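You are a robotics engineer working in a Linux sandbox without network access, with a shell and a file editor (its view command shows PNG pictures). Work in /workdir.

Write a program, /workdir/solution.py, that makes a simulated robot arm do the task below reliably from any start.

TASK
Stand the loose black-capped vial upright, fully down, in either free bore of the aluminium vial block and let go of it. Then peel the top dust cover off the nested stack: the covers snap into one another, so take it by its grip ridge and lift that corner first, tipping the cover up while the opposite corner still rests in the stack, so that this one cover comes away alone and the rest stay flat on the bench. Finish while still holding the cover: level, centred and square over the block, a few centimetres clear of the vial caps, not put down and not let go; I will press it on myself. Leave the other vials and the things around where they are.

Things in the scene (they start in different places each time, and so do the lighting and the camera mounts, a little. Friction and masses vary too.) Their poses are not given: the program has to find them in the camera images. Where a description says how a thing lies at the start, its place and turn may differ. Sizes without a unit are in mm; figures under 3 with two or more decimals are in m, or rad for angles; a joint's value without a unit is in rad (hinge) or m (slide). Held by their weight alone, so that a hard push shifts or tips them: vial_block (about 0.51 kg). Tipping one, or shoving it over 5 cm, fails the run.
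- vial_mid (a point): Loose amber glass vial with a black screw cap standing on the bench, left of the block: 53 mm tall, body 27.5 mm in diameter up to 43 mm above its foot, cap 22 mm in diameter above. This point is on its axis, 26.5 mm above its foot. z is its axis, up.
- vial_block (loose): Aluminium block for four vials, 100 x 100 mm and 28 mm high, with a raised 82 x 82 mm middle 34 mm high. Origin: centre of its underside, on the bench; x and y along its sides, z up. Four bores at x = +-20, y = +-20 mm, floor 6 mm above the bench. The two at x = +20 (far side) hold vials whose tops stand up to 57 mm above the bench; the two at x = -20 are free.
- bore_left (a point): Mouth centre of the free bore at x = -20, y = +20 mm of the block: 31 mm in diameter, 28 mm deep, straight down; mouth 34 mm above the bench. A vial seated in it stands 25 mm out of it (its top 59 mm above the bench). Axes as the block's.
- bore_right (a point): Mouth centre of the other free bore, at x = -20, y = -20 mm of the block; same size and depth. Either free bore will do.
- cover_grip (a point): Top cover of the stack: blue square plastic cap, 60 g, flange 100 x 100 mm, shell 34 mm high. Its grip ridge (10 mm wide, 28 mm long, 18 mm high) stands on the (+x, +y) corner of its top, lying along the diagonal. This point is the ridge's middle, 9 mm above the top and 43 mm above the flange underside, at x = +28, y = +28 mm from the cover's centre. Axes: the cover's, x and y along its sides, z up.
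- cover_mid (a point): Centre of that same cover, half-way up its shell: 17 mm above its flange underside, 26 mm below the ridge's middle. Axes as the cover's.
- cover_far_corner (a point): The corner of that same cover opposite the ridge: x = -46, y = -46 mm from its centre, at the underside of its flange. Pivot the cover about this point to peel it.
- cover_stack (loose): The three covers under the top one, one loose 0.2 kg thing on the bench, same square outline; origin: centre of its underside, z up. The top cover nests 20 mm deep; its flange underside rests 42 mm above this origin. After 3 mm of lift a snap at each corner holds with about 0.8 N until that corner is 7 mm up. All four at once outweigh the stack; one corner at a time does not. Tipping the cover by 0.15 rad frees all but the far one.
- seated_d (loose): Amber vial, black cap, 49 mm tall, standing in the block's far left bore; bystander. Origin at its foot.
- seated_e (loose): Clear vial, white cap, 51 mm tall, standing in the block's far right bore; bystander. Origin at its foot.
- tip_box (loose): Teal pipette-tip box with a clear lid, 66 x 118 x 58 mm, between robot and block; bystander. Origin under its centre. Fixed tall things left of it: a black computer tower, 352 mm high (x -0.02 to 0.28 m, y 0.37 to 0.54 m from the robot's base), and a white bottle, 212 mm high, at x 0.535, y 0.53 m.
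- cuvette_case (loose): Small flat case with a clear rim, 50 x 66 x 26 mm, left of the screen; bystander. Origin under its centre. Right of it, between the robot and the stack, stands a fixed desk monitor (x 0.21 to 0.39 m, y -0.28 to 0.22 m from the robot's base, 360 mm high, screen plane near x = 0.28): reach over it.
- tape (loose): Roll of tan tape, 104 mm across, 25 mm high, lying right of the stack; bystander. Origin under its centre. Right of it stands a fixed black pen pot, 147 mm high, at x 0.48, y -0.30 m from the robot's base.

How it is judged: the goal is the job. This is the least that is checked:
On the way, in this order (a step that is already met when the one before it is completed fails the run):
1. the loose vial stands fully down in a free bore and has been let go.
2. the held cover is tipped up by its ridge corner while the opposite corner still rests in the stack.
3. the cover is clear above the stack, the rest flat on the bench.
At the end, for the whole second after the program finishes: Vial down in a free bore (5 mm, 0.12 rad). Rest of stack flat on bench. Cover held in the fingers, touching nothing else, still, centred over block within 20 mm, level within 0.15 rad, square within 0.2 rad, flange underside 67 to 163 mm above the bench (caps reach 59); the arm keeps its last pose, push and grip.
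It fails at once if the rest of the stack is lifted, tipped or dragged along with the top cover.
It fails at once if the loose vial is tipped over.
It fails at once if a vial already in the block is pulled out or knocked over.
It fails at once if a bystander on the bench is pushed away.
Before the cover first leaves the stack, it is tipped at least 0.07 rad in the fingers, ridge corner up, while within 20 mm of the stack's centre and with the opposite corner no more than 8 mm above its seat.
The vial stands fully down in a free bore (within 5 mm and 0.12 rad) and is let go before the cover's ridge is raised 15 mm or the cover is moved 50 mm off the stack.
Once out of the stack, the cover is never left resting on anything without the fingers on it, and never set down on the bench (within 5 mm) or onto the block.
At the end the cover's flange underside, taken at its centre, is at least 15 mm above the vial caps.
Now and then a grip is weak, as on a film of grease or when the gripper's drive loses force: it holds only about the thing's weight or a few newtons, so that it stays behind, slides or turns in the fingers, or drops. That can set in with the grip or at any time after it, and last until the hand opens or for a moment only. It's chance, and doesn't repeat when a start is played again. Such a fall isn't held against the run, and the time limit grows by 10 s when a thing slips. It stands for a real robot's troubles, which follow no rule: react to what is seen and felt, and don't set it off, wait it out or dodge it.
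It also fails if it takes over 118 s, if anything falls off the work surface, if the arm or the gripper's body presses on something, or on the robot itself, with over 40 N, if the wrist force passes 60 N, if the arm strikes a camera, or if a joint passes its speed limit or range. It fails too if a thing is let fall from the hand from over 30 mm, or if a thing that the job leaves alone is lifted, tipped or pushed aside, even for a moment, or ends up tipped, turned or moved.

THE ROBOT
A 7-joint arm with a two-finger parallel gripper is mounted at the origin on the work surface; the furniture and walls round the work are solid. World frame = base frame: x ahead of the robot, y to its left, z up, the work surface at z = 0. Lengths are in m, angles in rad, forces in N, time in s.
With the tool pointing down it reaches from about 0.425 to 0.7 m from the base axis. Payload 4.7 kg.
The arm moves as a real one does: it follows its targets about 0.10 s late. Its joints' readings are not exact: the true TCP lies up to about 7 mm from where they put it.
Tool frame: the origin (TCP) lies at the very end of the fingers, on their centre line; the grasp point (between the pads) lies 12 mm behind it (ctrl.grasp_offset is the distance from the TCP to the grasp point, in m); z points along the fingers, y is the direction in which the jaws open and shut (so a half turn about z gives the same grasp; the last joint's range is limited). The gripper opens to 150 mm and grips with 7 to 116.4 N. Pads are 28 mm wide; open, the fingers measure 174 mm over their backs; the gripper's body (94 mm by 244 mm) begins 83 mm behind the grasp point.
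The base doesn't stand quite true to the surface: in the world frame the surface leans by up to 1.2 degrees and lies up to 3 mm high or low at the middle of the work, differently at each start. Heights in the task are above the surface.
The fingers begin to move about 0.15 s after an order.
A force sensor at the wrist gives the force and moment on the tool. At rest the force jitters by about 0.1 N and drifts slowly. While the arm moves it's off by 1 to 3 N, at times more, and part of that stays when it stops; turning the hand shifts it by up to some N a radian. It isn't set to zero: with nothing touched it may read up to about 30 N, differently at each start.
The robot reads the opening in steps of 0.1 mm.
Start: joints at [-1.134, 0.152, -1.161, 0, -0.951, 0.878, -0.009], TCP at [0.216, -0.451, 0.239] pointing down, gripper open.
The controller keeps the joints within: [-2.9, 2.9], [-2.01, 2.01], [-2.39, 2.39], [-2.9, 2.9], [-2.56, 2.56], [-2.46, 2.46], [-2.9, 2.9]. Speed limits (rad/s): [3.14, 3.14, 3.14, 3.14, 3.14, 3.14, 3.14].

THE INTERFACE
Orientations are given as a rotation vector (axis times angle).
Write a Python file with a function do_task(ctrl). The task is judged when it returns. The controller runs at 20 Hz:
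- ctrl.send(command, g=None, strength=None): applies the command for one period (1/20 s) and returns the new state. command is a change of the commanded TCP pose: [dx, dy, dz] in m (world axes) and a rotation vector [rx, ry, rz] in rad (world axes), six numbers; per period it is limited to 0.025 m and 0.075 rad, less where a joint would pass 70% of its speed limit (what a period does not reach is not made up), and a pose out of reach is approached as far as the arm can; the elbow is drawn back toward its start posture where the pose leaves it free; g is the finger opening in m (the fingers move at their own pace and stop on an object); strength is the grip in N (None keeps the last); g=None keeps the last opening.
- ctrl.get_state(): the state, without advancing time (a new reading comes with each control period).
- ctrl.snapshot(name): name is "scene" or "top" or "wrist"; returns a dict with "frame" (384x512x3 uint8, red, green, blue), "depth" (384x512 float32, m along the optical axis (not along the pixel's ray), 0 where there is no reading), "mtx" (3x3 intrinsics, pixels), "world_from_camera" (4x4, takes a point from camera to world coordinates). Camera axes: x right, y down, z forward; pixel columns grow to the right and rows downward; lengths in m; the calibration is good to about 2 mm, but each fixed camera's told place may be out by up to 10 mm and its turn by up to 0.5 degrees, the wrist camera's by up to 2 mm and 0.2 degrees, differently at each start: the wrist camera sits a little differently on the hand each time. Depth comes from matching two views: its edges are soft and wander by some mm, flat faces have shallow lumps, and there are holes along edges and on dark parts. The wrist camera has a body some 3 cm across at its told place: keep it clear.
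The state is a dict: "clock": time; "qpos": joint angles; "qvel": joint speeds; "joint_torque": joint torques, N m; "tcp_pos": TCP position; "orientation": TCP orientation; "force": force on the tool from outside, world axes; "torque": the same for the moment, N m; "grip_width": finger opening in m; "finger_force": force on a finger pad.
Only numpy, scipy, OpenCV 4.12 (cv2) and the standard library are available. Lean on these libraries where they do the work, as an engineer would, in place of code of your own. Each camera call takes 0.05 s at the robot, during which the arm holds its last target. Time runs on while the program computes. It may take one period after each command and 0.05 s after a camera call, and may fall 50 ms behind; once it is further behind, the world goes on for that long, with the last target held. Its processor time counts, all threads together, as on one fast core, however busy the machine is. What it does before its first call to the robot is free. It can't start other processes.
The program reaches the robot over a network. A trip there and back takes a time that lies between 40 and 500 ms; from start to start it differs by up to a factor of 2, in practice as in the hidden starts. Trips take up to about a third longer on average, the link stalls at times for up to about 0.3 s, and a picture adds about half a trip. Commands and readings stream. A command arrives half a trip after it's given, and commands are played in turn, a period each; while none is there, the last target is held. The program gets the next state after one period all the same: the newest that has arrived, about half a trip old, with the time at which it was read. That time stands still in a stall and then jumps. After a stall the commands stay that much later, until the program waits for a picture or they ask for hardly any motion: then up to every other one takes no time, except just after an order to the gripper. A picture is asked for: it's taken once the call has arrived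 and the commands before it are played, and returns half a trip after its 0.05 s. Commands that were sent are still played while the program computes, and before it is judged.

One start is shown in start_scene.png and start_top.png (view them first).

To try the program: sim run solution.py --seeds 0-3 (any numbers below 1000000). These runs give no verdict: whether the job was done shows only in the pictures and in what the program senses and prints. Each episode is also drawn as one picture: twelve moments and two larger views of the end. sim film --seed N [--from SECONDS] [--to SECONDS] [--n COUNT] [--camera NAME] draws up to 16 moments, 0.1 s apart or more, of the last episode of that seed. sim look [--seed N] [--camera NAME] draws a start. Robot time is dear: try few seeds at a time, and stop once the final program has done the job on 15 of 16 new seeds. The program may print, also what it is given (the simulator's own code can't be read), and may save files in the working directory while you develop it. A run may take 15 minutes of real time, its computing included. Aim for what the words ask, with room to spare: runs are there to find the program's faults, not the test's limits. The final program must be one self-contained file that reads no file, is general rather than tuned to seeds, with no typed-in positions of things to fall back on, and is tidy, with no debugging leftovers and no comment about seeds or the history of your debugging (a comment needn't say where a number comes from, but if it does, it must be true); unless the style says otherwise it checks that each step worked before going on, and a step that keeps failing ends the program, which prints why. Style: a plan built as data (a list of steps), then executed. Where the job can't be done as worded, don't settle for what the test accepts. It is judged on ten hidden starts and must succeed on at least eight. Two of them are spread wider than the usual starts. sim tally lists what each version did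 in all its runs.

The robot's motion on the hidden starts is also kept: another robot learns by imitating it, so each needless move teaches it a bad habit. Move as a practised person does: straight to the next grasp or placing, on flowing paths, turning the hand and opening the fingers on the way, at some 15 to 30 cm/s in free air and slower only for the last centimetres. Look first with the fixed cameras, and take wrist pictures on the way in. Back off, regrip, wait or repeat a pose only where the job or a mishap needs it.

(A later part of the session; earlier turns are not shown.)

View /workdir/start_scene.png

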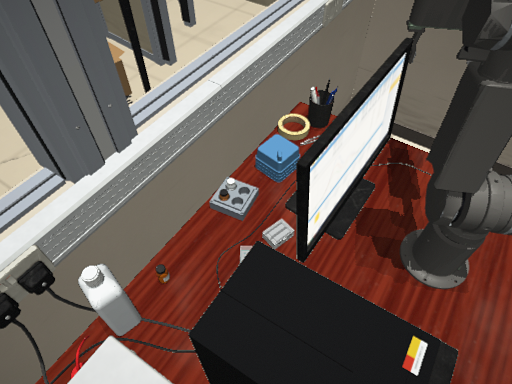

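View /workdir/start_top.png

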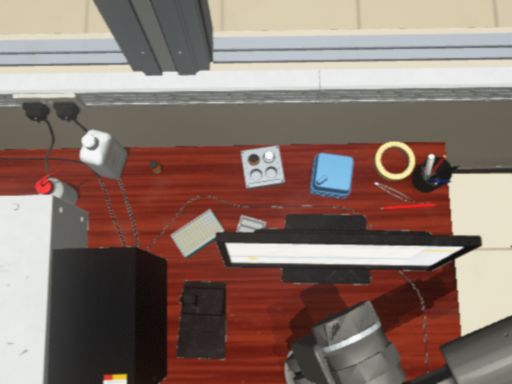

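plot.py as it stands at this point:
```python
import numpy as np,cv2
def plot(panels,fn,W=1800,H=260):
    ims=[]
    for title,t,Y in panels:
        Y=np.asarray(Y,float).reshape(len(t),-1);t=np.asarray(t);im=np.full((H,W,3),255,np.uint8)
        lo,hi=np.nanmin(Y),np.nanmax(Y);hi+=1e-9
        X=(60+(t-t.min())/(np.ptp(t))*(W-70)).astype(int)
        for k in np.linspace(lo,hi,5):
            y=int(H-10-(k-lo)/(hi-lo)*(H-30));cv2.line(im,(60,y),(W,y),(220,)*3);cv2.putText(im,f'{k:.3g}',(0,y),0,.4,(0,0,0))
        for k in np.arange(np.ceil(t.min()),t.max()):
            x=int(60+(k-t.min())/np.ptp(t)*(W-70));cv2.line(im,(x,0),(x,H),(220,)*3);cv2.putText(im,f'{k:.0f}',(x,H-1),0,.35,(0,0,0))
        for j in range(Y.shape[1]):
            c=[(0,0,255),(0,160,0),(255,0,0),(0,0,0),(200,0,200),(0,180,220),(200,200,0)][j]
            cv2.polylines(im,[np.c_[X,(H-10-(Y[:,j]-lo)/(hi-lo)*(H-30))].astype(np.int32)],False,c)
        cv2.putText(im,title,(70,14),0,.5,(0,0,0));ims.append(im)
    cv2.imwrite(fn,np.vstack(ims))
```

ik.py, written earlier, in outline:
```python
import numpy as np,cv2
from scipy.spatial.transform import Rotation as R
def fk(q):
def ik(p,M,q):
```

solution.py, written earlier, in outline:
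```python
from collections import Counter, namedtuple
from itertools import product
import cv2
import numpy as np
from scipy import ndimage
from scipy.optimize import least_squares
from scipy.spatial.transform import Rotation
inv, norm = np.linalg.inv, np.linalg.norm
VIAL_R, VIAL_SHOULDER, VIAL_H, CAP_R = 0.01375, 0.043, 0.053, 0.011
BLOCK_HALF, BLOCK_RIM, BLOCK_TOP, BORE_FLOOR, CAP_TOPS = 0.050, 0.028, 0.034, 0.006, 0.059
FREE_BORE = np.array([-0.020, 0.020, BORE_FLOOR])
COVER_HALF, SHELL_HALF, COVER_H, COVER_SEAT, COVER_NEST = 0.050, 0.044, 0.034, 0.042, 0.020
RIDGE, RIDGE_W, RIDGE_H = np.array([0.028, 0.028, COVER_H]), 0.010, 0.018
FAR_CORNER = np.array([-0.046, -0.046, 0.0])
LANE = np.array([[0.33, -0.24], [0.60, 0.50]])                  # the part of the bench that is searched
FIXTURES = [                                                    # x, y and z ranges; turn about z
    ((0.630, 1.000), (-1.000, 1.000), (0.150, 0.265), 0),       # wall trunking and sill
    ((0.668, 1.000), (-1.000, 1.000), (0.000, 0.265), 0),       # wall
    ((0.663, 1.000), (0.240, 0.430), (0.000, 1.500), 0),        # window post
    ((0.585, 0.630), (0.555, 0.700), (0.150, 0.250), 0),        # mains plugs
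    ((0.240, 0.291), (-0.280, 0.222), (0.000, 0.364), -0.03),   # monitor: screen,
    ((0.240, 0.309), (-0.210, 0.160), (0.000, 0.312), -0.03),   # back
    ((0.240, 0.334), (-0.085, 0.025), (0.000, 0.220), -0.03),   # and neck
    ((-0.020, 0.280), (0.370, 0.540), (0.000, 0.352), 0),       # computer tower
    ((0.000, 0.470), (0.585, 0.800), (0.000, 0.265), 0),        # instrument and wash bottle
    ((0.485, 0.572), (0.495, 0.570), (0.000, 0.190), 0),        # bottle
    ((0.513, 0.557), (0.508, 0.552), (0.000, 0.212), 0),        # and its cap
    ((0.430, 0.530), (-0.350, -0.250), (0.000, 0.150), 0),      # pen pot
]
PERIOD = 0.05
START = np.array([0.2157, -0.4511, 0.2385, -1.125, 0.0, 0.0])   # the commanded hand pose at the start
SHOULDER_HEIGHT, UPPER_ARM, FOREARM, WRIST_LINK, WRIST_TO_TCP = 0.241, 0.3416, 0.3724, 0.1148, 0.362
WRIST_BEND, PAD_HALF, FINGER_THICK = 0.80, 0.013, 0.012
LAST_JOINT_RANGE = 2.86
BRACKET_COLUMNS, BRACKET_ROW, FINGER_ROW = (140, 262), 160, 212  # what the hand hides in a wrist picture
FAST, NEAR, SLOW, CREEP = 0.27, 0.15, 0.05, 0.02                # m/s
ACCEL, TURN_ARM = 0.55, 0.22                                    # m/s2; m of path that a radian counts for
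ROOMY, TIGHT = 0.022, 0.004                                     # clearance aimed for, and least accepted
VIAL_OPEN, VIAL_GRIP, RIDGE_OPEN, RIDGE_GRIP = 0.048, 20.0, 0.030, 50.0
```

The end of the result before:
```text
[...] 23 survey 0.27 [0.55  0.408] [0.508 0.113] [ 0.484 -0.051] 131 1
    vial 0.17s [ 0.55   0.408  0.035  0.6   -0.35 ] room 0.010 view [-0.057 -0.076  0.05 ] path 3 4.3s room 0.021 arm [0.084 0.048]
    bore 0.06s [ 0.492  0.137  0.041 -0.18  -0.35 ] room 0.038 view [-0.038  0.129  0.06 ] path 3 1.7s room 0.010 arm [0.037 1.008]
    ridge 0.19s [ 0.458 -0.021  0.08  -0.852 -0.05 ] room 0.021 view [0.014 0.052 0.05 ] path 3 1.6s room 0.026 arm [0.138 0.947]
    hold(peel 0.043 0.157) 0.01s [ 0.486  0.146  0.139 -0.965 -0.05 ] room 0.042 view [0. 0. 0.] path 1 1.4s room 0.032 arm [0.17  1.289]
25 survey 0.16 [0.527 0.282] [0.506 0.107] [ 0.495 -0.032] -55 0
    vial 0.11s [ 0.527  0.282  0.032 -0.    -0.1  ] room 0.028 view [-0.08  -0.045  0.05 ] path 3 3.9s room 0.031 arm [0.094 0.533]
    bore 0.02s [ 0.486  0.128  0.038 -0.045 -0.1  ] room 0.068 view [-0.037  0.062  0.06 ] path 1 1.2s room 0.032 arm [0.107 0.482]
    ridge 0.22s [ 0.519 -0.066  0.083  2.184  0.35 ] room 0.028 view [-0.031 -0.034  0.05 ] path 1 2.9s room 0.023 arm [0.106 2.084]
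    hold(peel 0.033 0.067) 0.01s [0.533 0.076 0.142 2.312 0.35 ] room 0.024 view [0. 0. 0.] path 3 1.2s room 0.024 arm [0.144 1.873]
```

```bash
cd /workdir; cat > tail.py <<'E'


import pickle as _pk, os as _os
_do=do_task
class _Rec:
    def __init__(s,c): s.c=c;s.log=[];s.pics=[];s.step='';s.job=None;s.grasp_offset=c.grasp_offset;s.n=0
    def get_state(s): return s.c.get_state()
    def send(s,cmd,g=None,strength=None):
        s.n+=1
        cmd,g,strength=_hook(s,cmd,g,strength)
        st=s.c.send(cmd,g,strength);s.log.append((s.step,st,np.array(cmd),g));return st
    def snapshot(s,n):
        p=s.c.snapshot(n);s.pics.append((s.step,n,p,s.c.get_state()));return p
def _hook(s,cmd,g,strength): return cmd,g,strength
#HOOK
def do_task(ctrl):
    np.set_printoptions(precision=4,suppress=True,linewidth=200)
    r=_Rec(ctrl);info=[]
    def wrapstep(st):
        def f(job):
            r.step=st.name;r.job=job;r.n=0
            try: return st.action(job)
            finally: info.append((st.name,len(r.log),job.robot.state['clock'],{k:v for k,v in {**vars(job),**vars(job.robot)}.items() if isinstance(v,np.ndarray)}))
        return st._replace(action=f)
    for L in (PLAN,globals().get('REPAIRS',[])): L[:]=[wrapstep(s) for s in L]
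    try: _do(r)
    finally:
        print(' '.join(f'{i[2]:.1f}' for i in info))
        try:
            r.step='end'
            for n in ('scene','wrist'): r.snapshot(n)
        finally: _pk.dump((r.log,r.pics,info),open('d/last.pkl','wb'))
E
cat > go.sh <<'E'
#!/bin/bash
cat solution.py tail.py > dev.py
[ -n "$HOOK" ] && sed -i "/^#HOOK/r $HOOK" dev.py
for s in "$@"; do sim run dev.py --seeds $s | grep -v "^1 run"; mv d/last.pkl d/r$s.pkl; done
E
chmod +x go.sh; ./go.sh 0
```

```text
seed 0: ran (26.82 s, 0.29 s of it while the program computed)
  peaks (forces smoothed over 0.04 s; joint_speed as a share of its limit): {'wrist_N': 15.05, 'joint_speed': 0.23}
  printed:
    vial [0.5278 0.3356 0.    ] [0.5391 0.3303 0.    ] 0.99375
    block [0.5064 0.1736 0.    ] [0.5085 0.1741 0.    ] 0.9875
    seated [-0.0004  0.0004 -0.0005]
    cover [ 0.5106 -0.0748  0.0419] [ 0.5071 -0.0784  0.042 ] 1.4083509710000612 1.4094846160249552
    peeled 0.1782230302836231 [ 0.5469 -0.1318  0.0498] [ 0.5486 -0.1277  0.0419]
    held 0.008398371227896146 [-0.0014 -0.0005  0.1054] 1.5698335754132235
    Done: the vial is in the block and the cover is held over it.
    1.2 5.8 8.2 9.6 10.2 12.8 15.2 17.6 19.7 21.7 23.7 24.4
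seed 0 drawn, picture: /workdir/pics/film_30_0.png
```

View /workdir/pics/film_30_0.png

```bash
cd /workdir; cat > an.py <<'E'
import sys,pickle
from solution import *
from plot import plot
np.set_printoptions(precision=1,suppress=True,linewidth=200)
n=sys.argv[1];log,pics,info=pickle.load(open(f'd/r{n}.pkl','rb'))
t=np.array([l[1]['clock'] for l in log]);g=lambda k:np.array([l[1][k] for l in log])
C=START[:3]+np.cumsum([l[2][:3] for l in log],0);P=g('tcp_pos')
# distance from the commanded path
E=[]
for i,p in enumerate(P):
    c=C[max(0,i-25):i+1];c=np.vstack([c[0],c]);d=np.diff(c,axis=0);u=np.clip(((p-c[:-1])*d).sum(1)/((d*d).sum(1)+1e-12),0,1);e=p-c[:-1]-u[:,None]*d;E.append(e[norm(e,axis=1).argmin()])
plot([('pos',t,P-[.45,0,0]),('off path mm',t,np.clip(np.array(E)*1e3,-4,4)),('force',t,g('force')-g('force')[len(t)//3]),('tq',t,g('torque')),('w',t,np.minimum(g('grip_width'),.05)),('ff',t,g('finger_force'))],'a.png')
L=[]
for st,nm,p,s in pics[3:]:
    f=p['frame'][...,::-1].copy();cv2.putText(f,st,(5,375),0,.6,(0,255,0));L.append(f)
L+=[L[0]*0]*(-len(L)%4);cv2.imwrite('b.png',np.vstack([np.hstack(L[i:i+4]) for i in range(0,len(L),4)]))
for i in info[1:]: print(i[0],round(i[2],1),(P[i[1]-1]-C[i[1]-1])*1e3)
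E
python3 an.py 0
```

View /workdir/a.png

View /workdir/b.png

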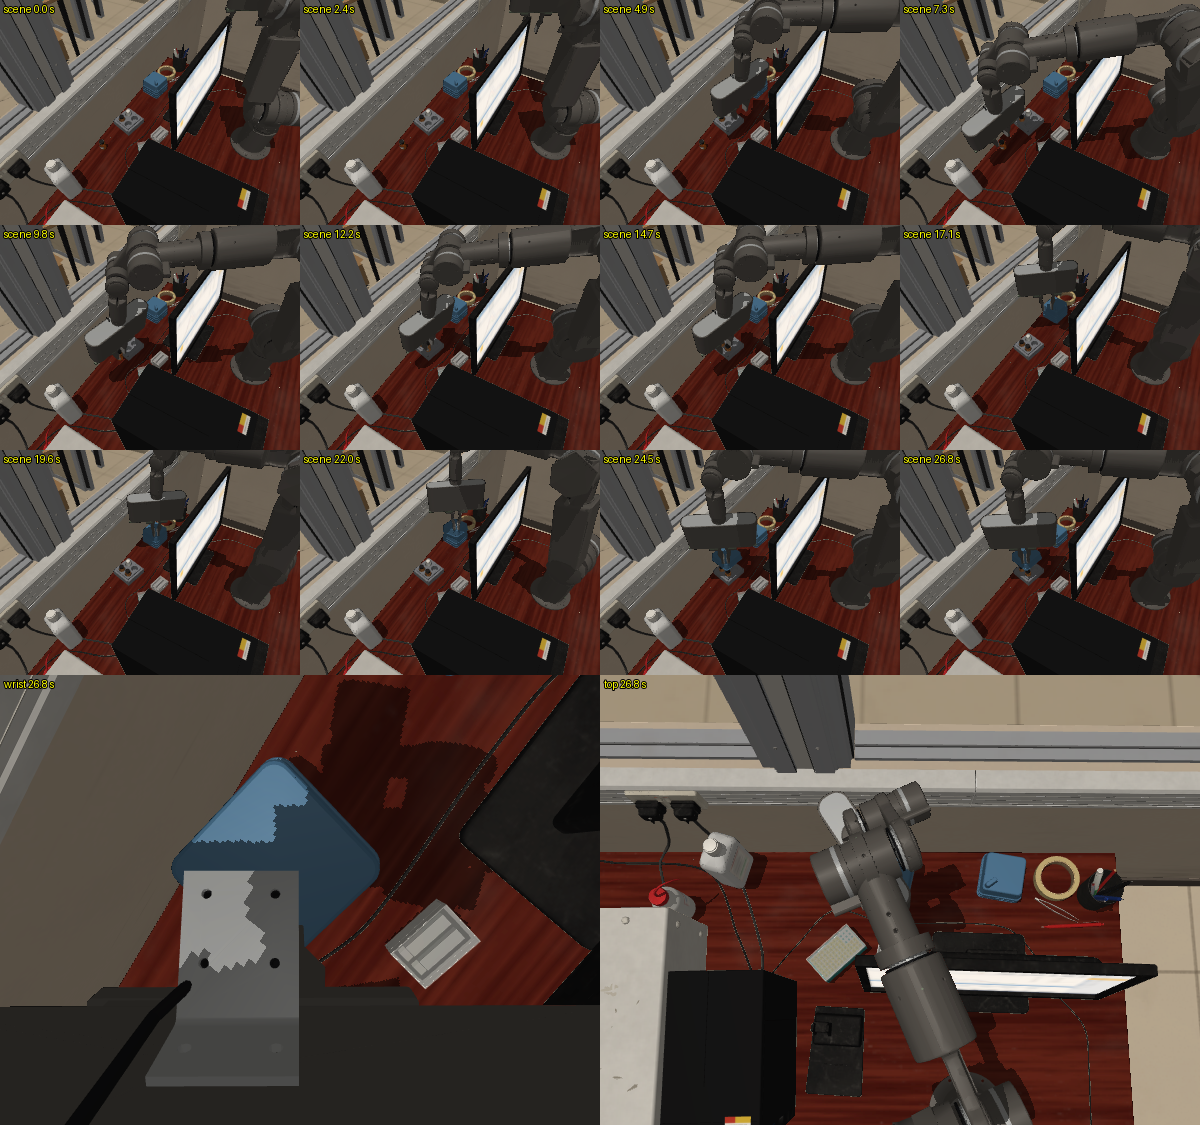

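```text
look at the vial 5.8 [ -9.4 -14.5   1.3]
grasp the vial 8.2 [0.5 0.1 0.4]
carry the vial 9.6 [19.6 23.8  2.1]
look at the block 10.2 [ 9.3 11.9  4. ]
seat the vial 12.8 [-0.3  0.4  0.9]
let go of the vial 15.2 [ 1.6 -4.2 -3. ]
look at the cover 17.6 [-2.2  4.5  0.3]
grasp the ridge 19.7 [0.3 3.1 0.2]
peel the cover 21.7 [  0.7  -2.  -12.3]
carry the cover 23.7 [ -5.6 -38.5   4. ]
check the cover 24.4 [ -6.1 -21.7   3.9]
```

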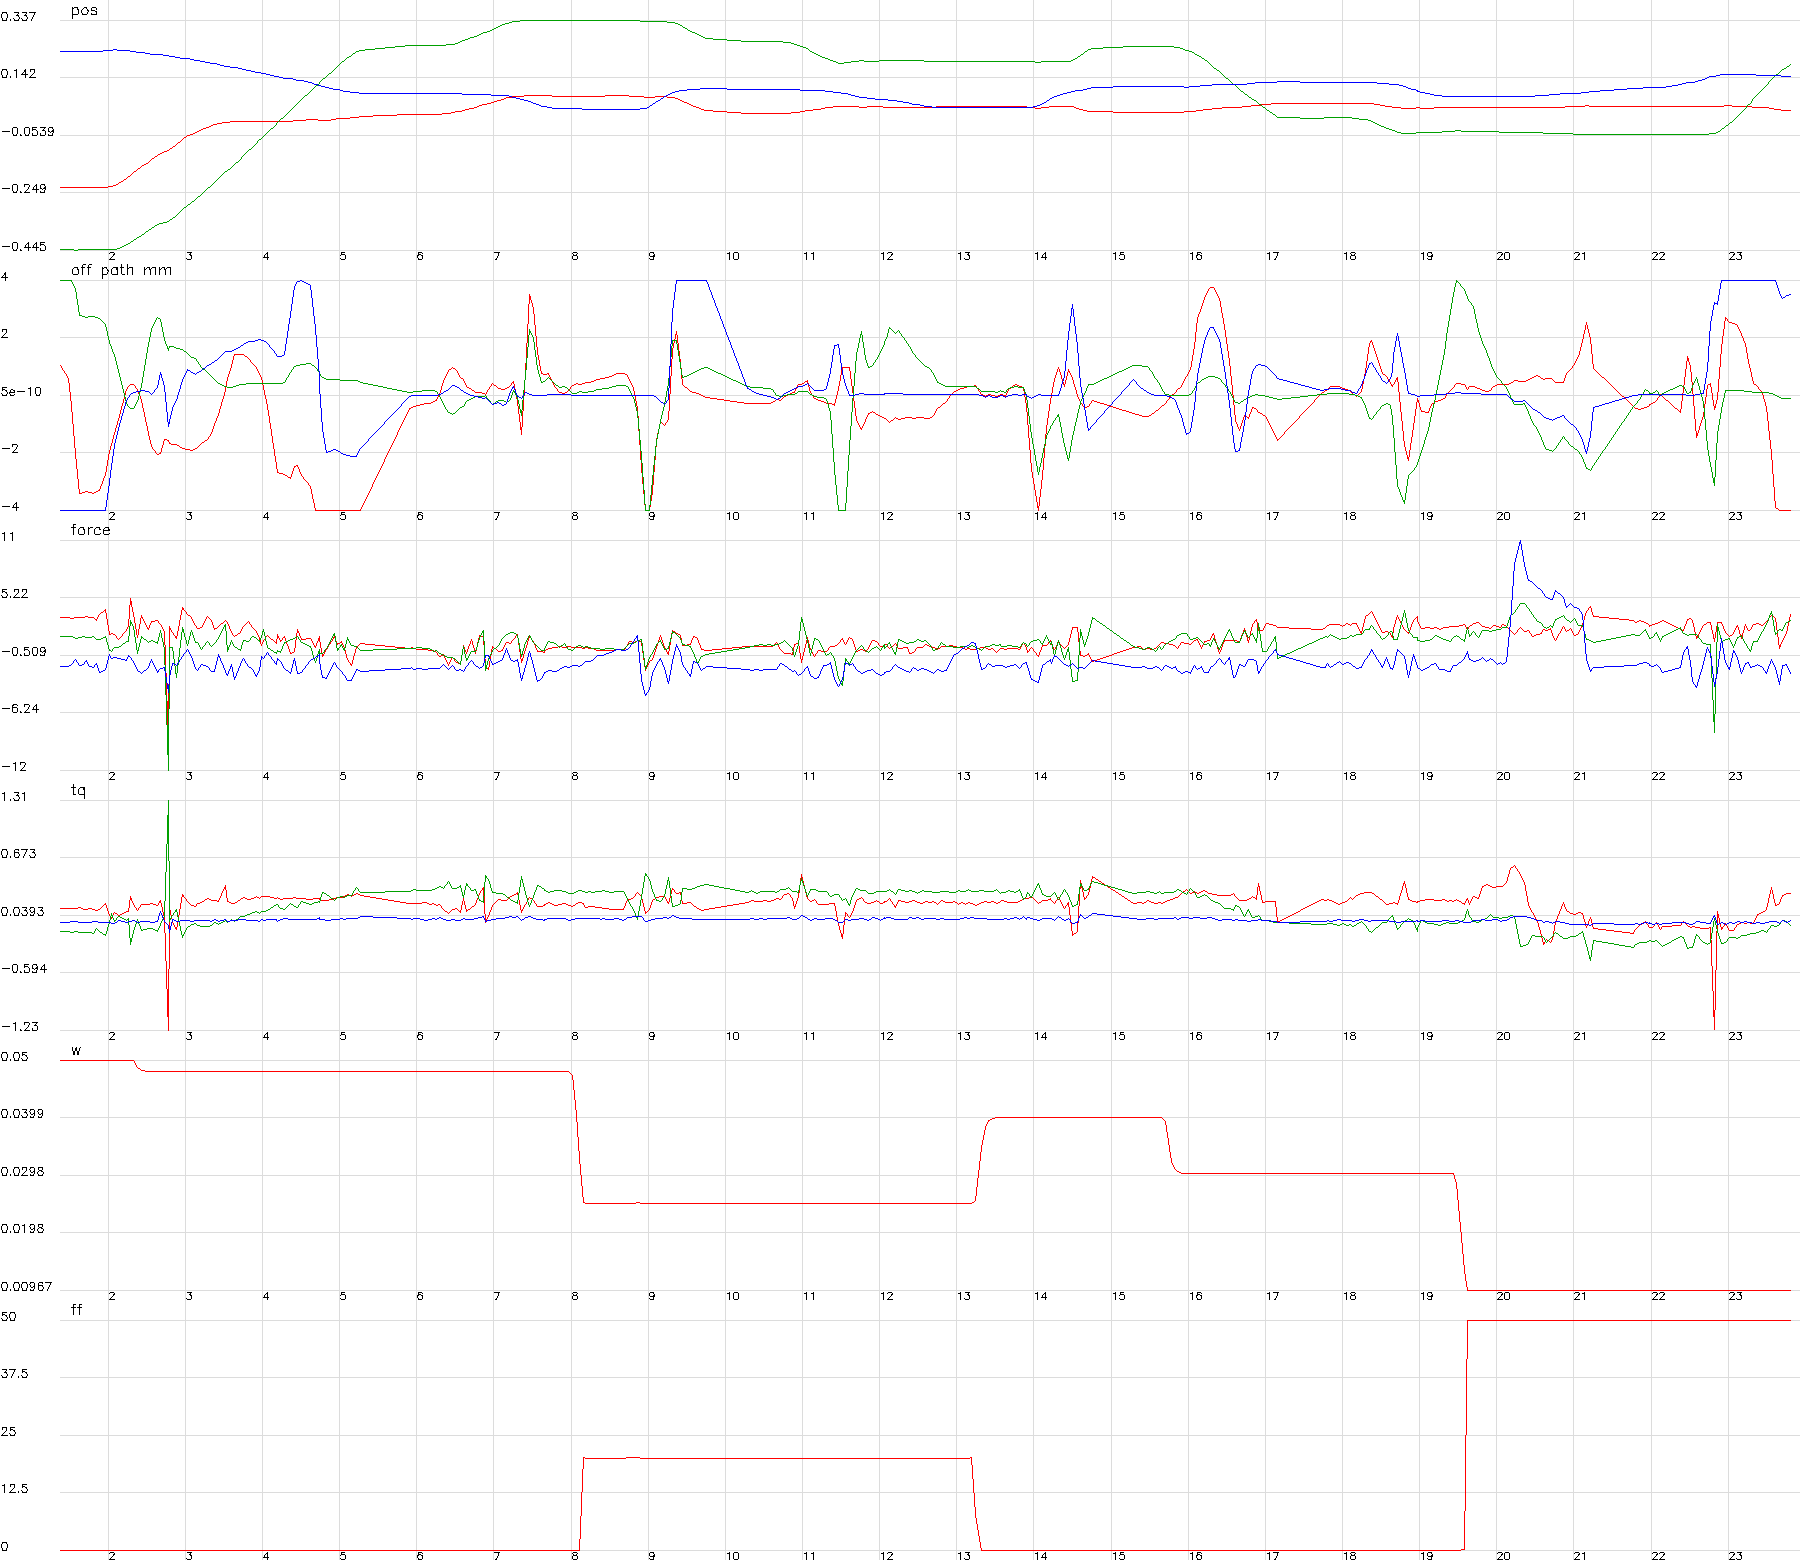

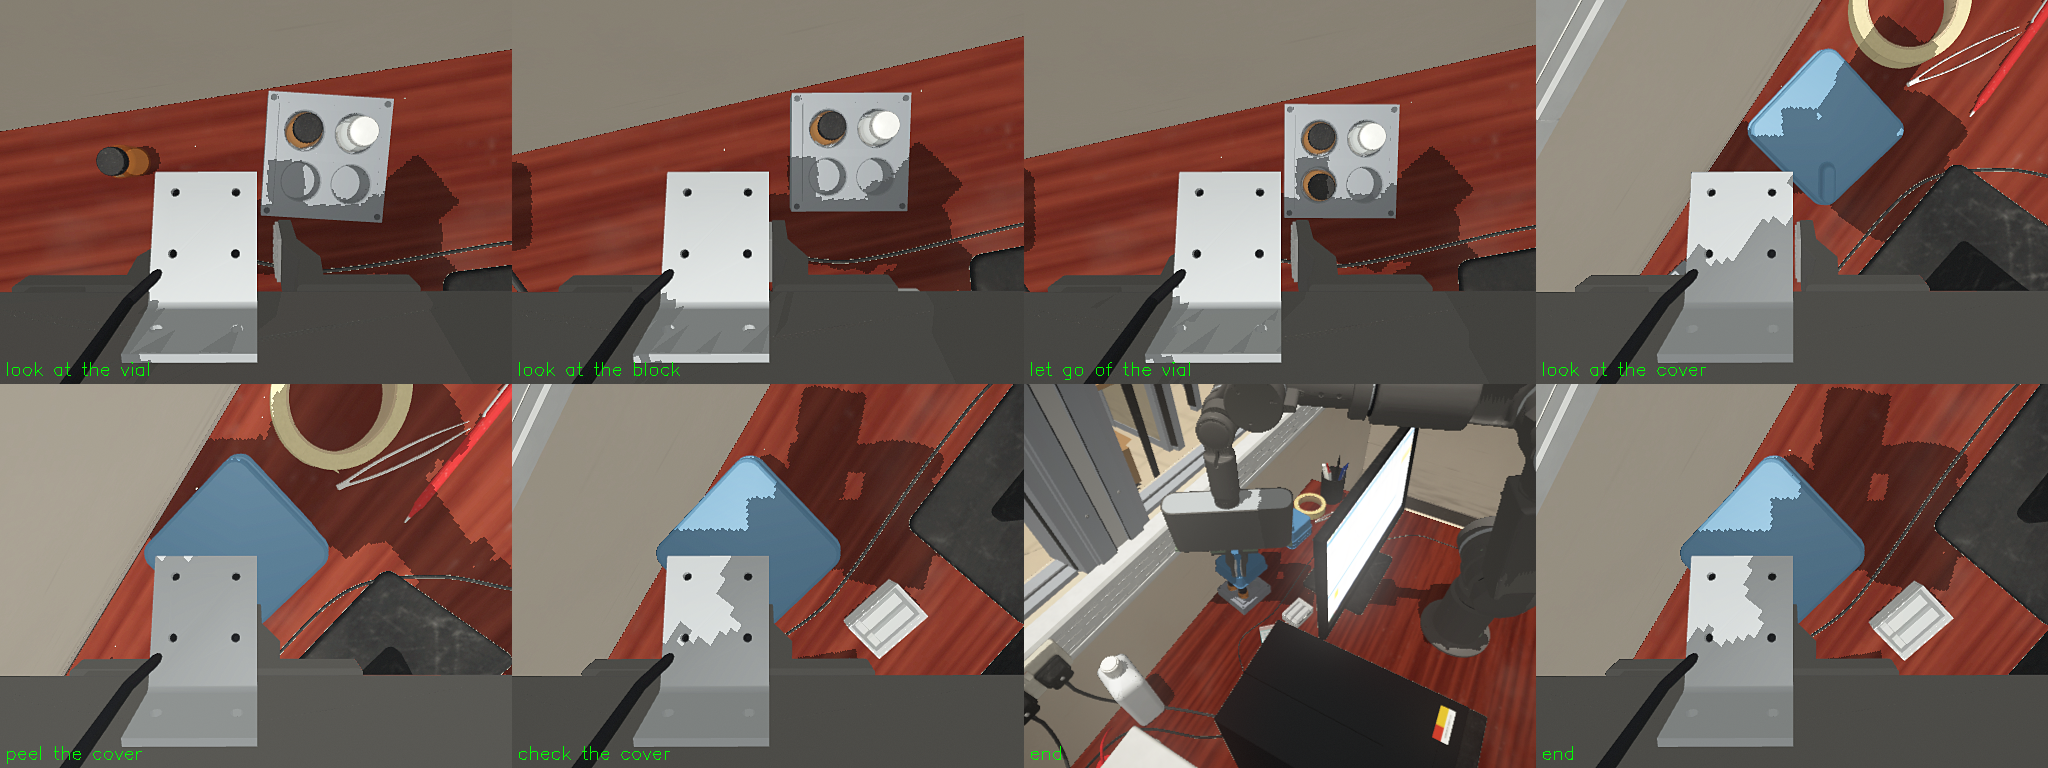

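```bash
cd /workdir; cat > an2.py <<'E'
import sys,pickle
from solution import *
from plot import plot
import ik as K
np.set_printoptions(precision=1,suppress=True,linewidth=200)
n=sys.argv[1];log,pics,info=pickle.load(open(f'd/r{n}.pkl','rb'))
T=tool_frame(START);q=K.Q0.copy();Q=[]
for l in log:
    T=T.copy();T[:3,3]+=l[2][:3];T[:3,:3]=cv2.Rodrigues(l[2][3:])[0]@T[:3,:3]
    for _ in range(3):
        a,B,o,ax,_m=K.fk(q);J=np.vstack([np.cross(ax,a-o).T,ax.T]);e=np.r_[T[:3,3]-a,Rotation.from_matrix(T[:3,:3]@B.T).as_rotvec()];Ji=np.linalg.pinv(J);q=q+Ji@e+.03*(np.eye(7)-Ji@J)@(K.Q0-q)
    Q.append(q)
Q=np.array(Q);t=np.array([l[1]['clock'] for l in log]);g=lambda k:np.array([l[1][k] for l in log]);A=g('qpos');TQ=g('joint_torque')
i=np.arange(len(t))*.05;L=int(sys.argv[2]);Qs=np.vstack([Q[:1]]*L+[Q[:-L]])
P=[]
for st in sys.argv[3:]:
    m=np.array([l[0].startswith(st) for l in log]);m=np.convolve(m,np.r_[np.zeros(12),np.ones(13)],'same')>0
    for j in (0,3): P.append((f'{st} q{j+1} cmd(red) act(green) mrad',i[m],(np.c_[Qs[m,j],A[m,j]]-Qs[m,j][-12]).clip(-.025,.025)*1e3))
    P.append(('tq1 tq4',i[m],TQ[m][:,[0,3]]))
plot(P,'a.png',W=1400,H=200)
E
python3 an2.py 0 7 "grasp the vial" seat "grasp the ridge"
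```

View /workdir/a.png

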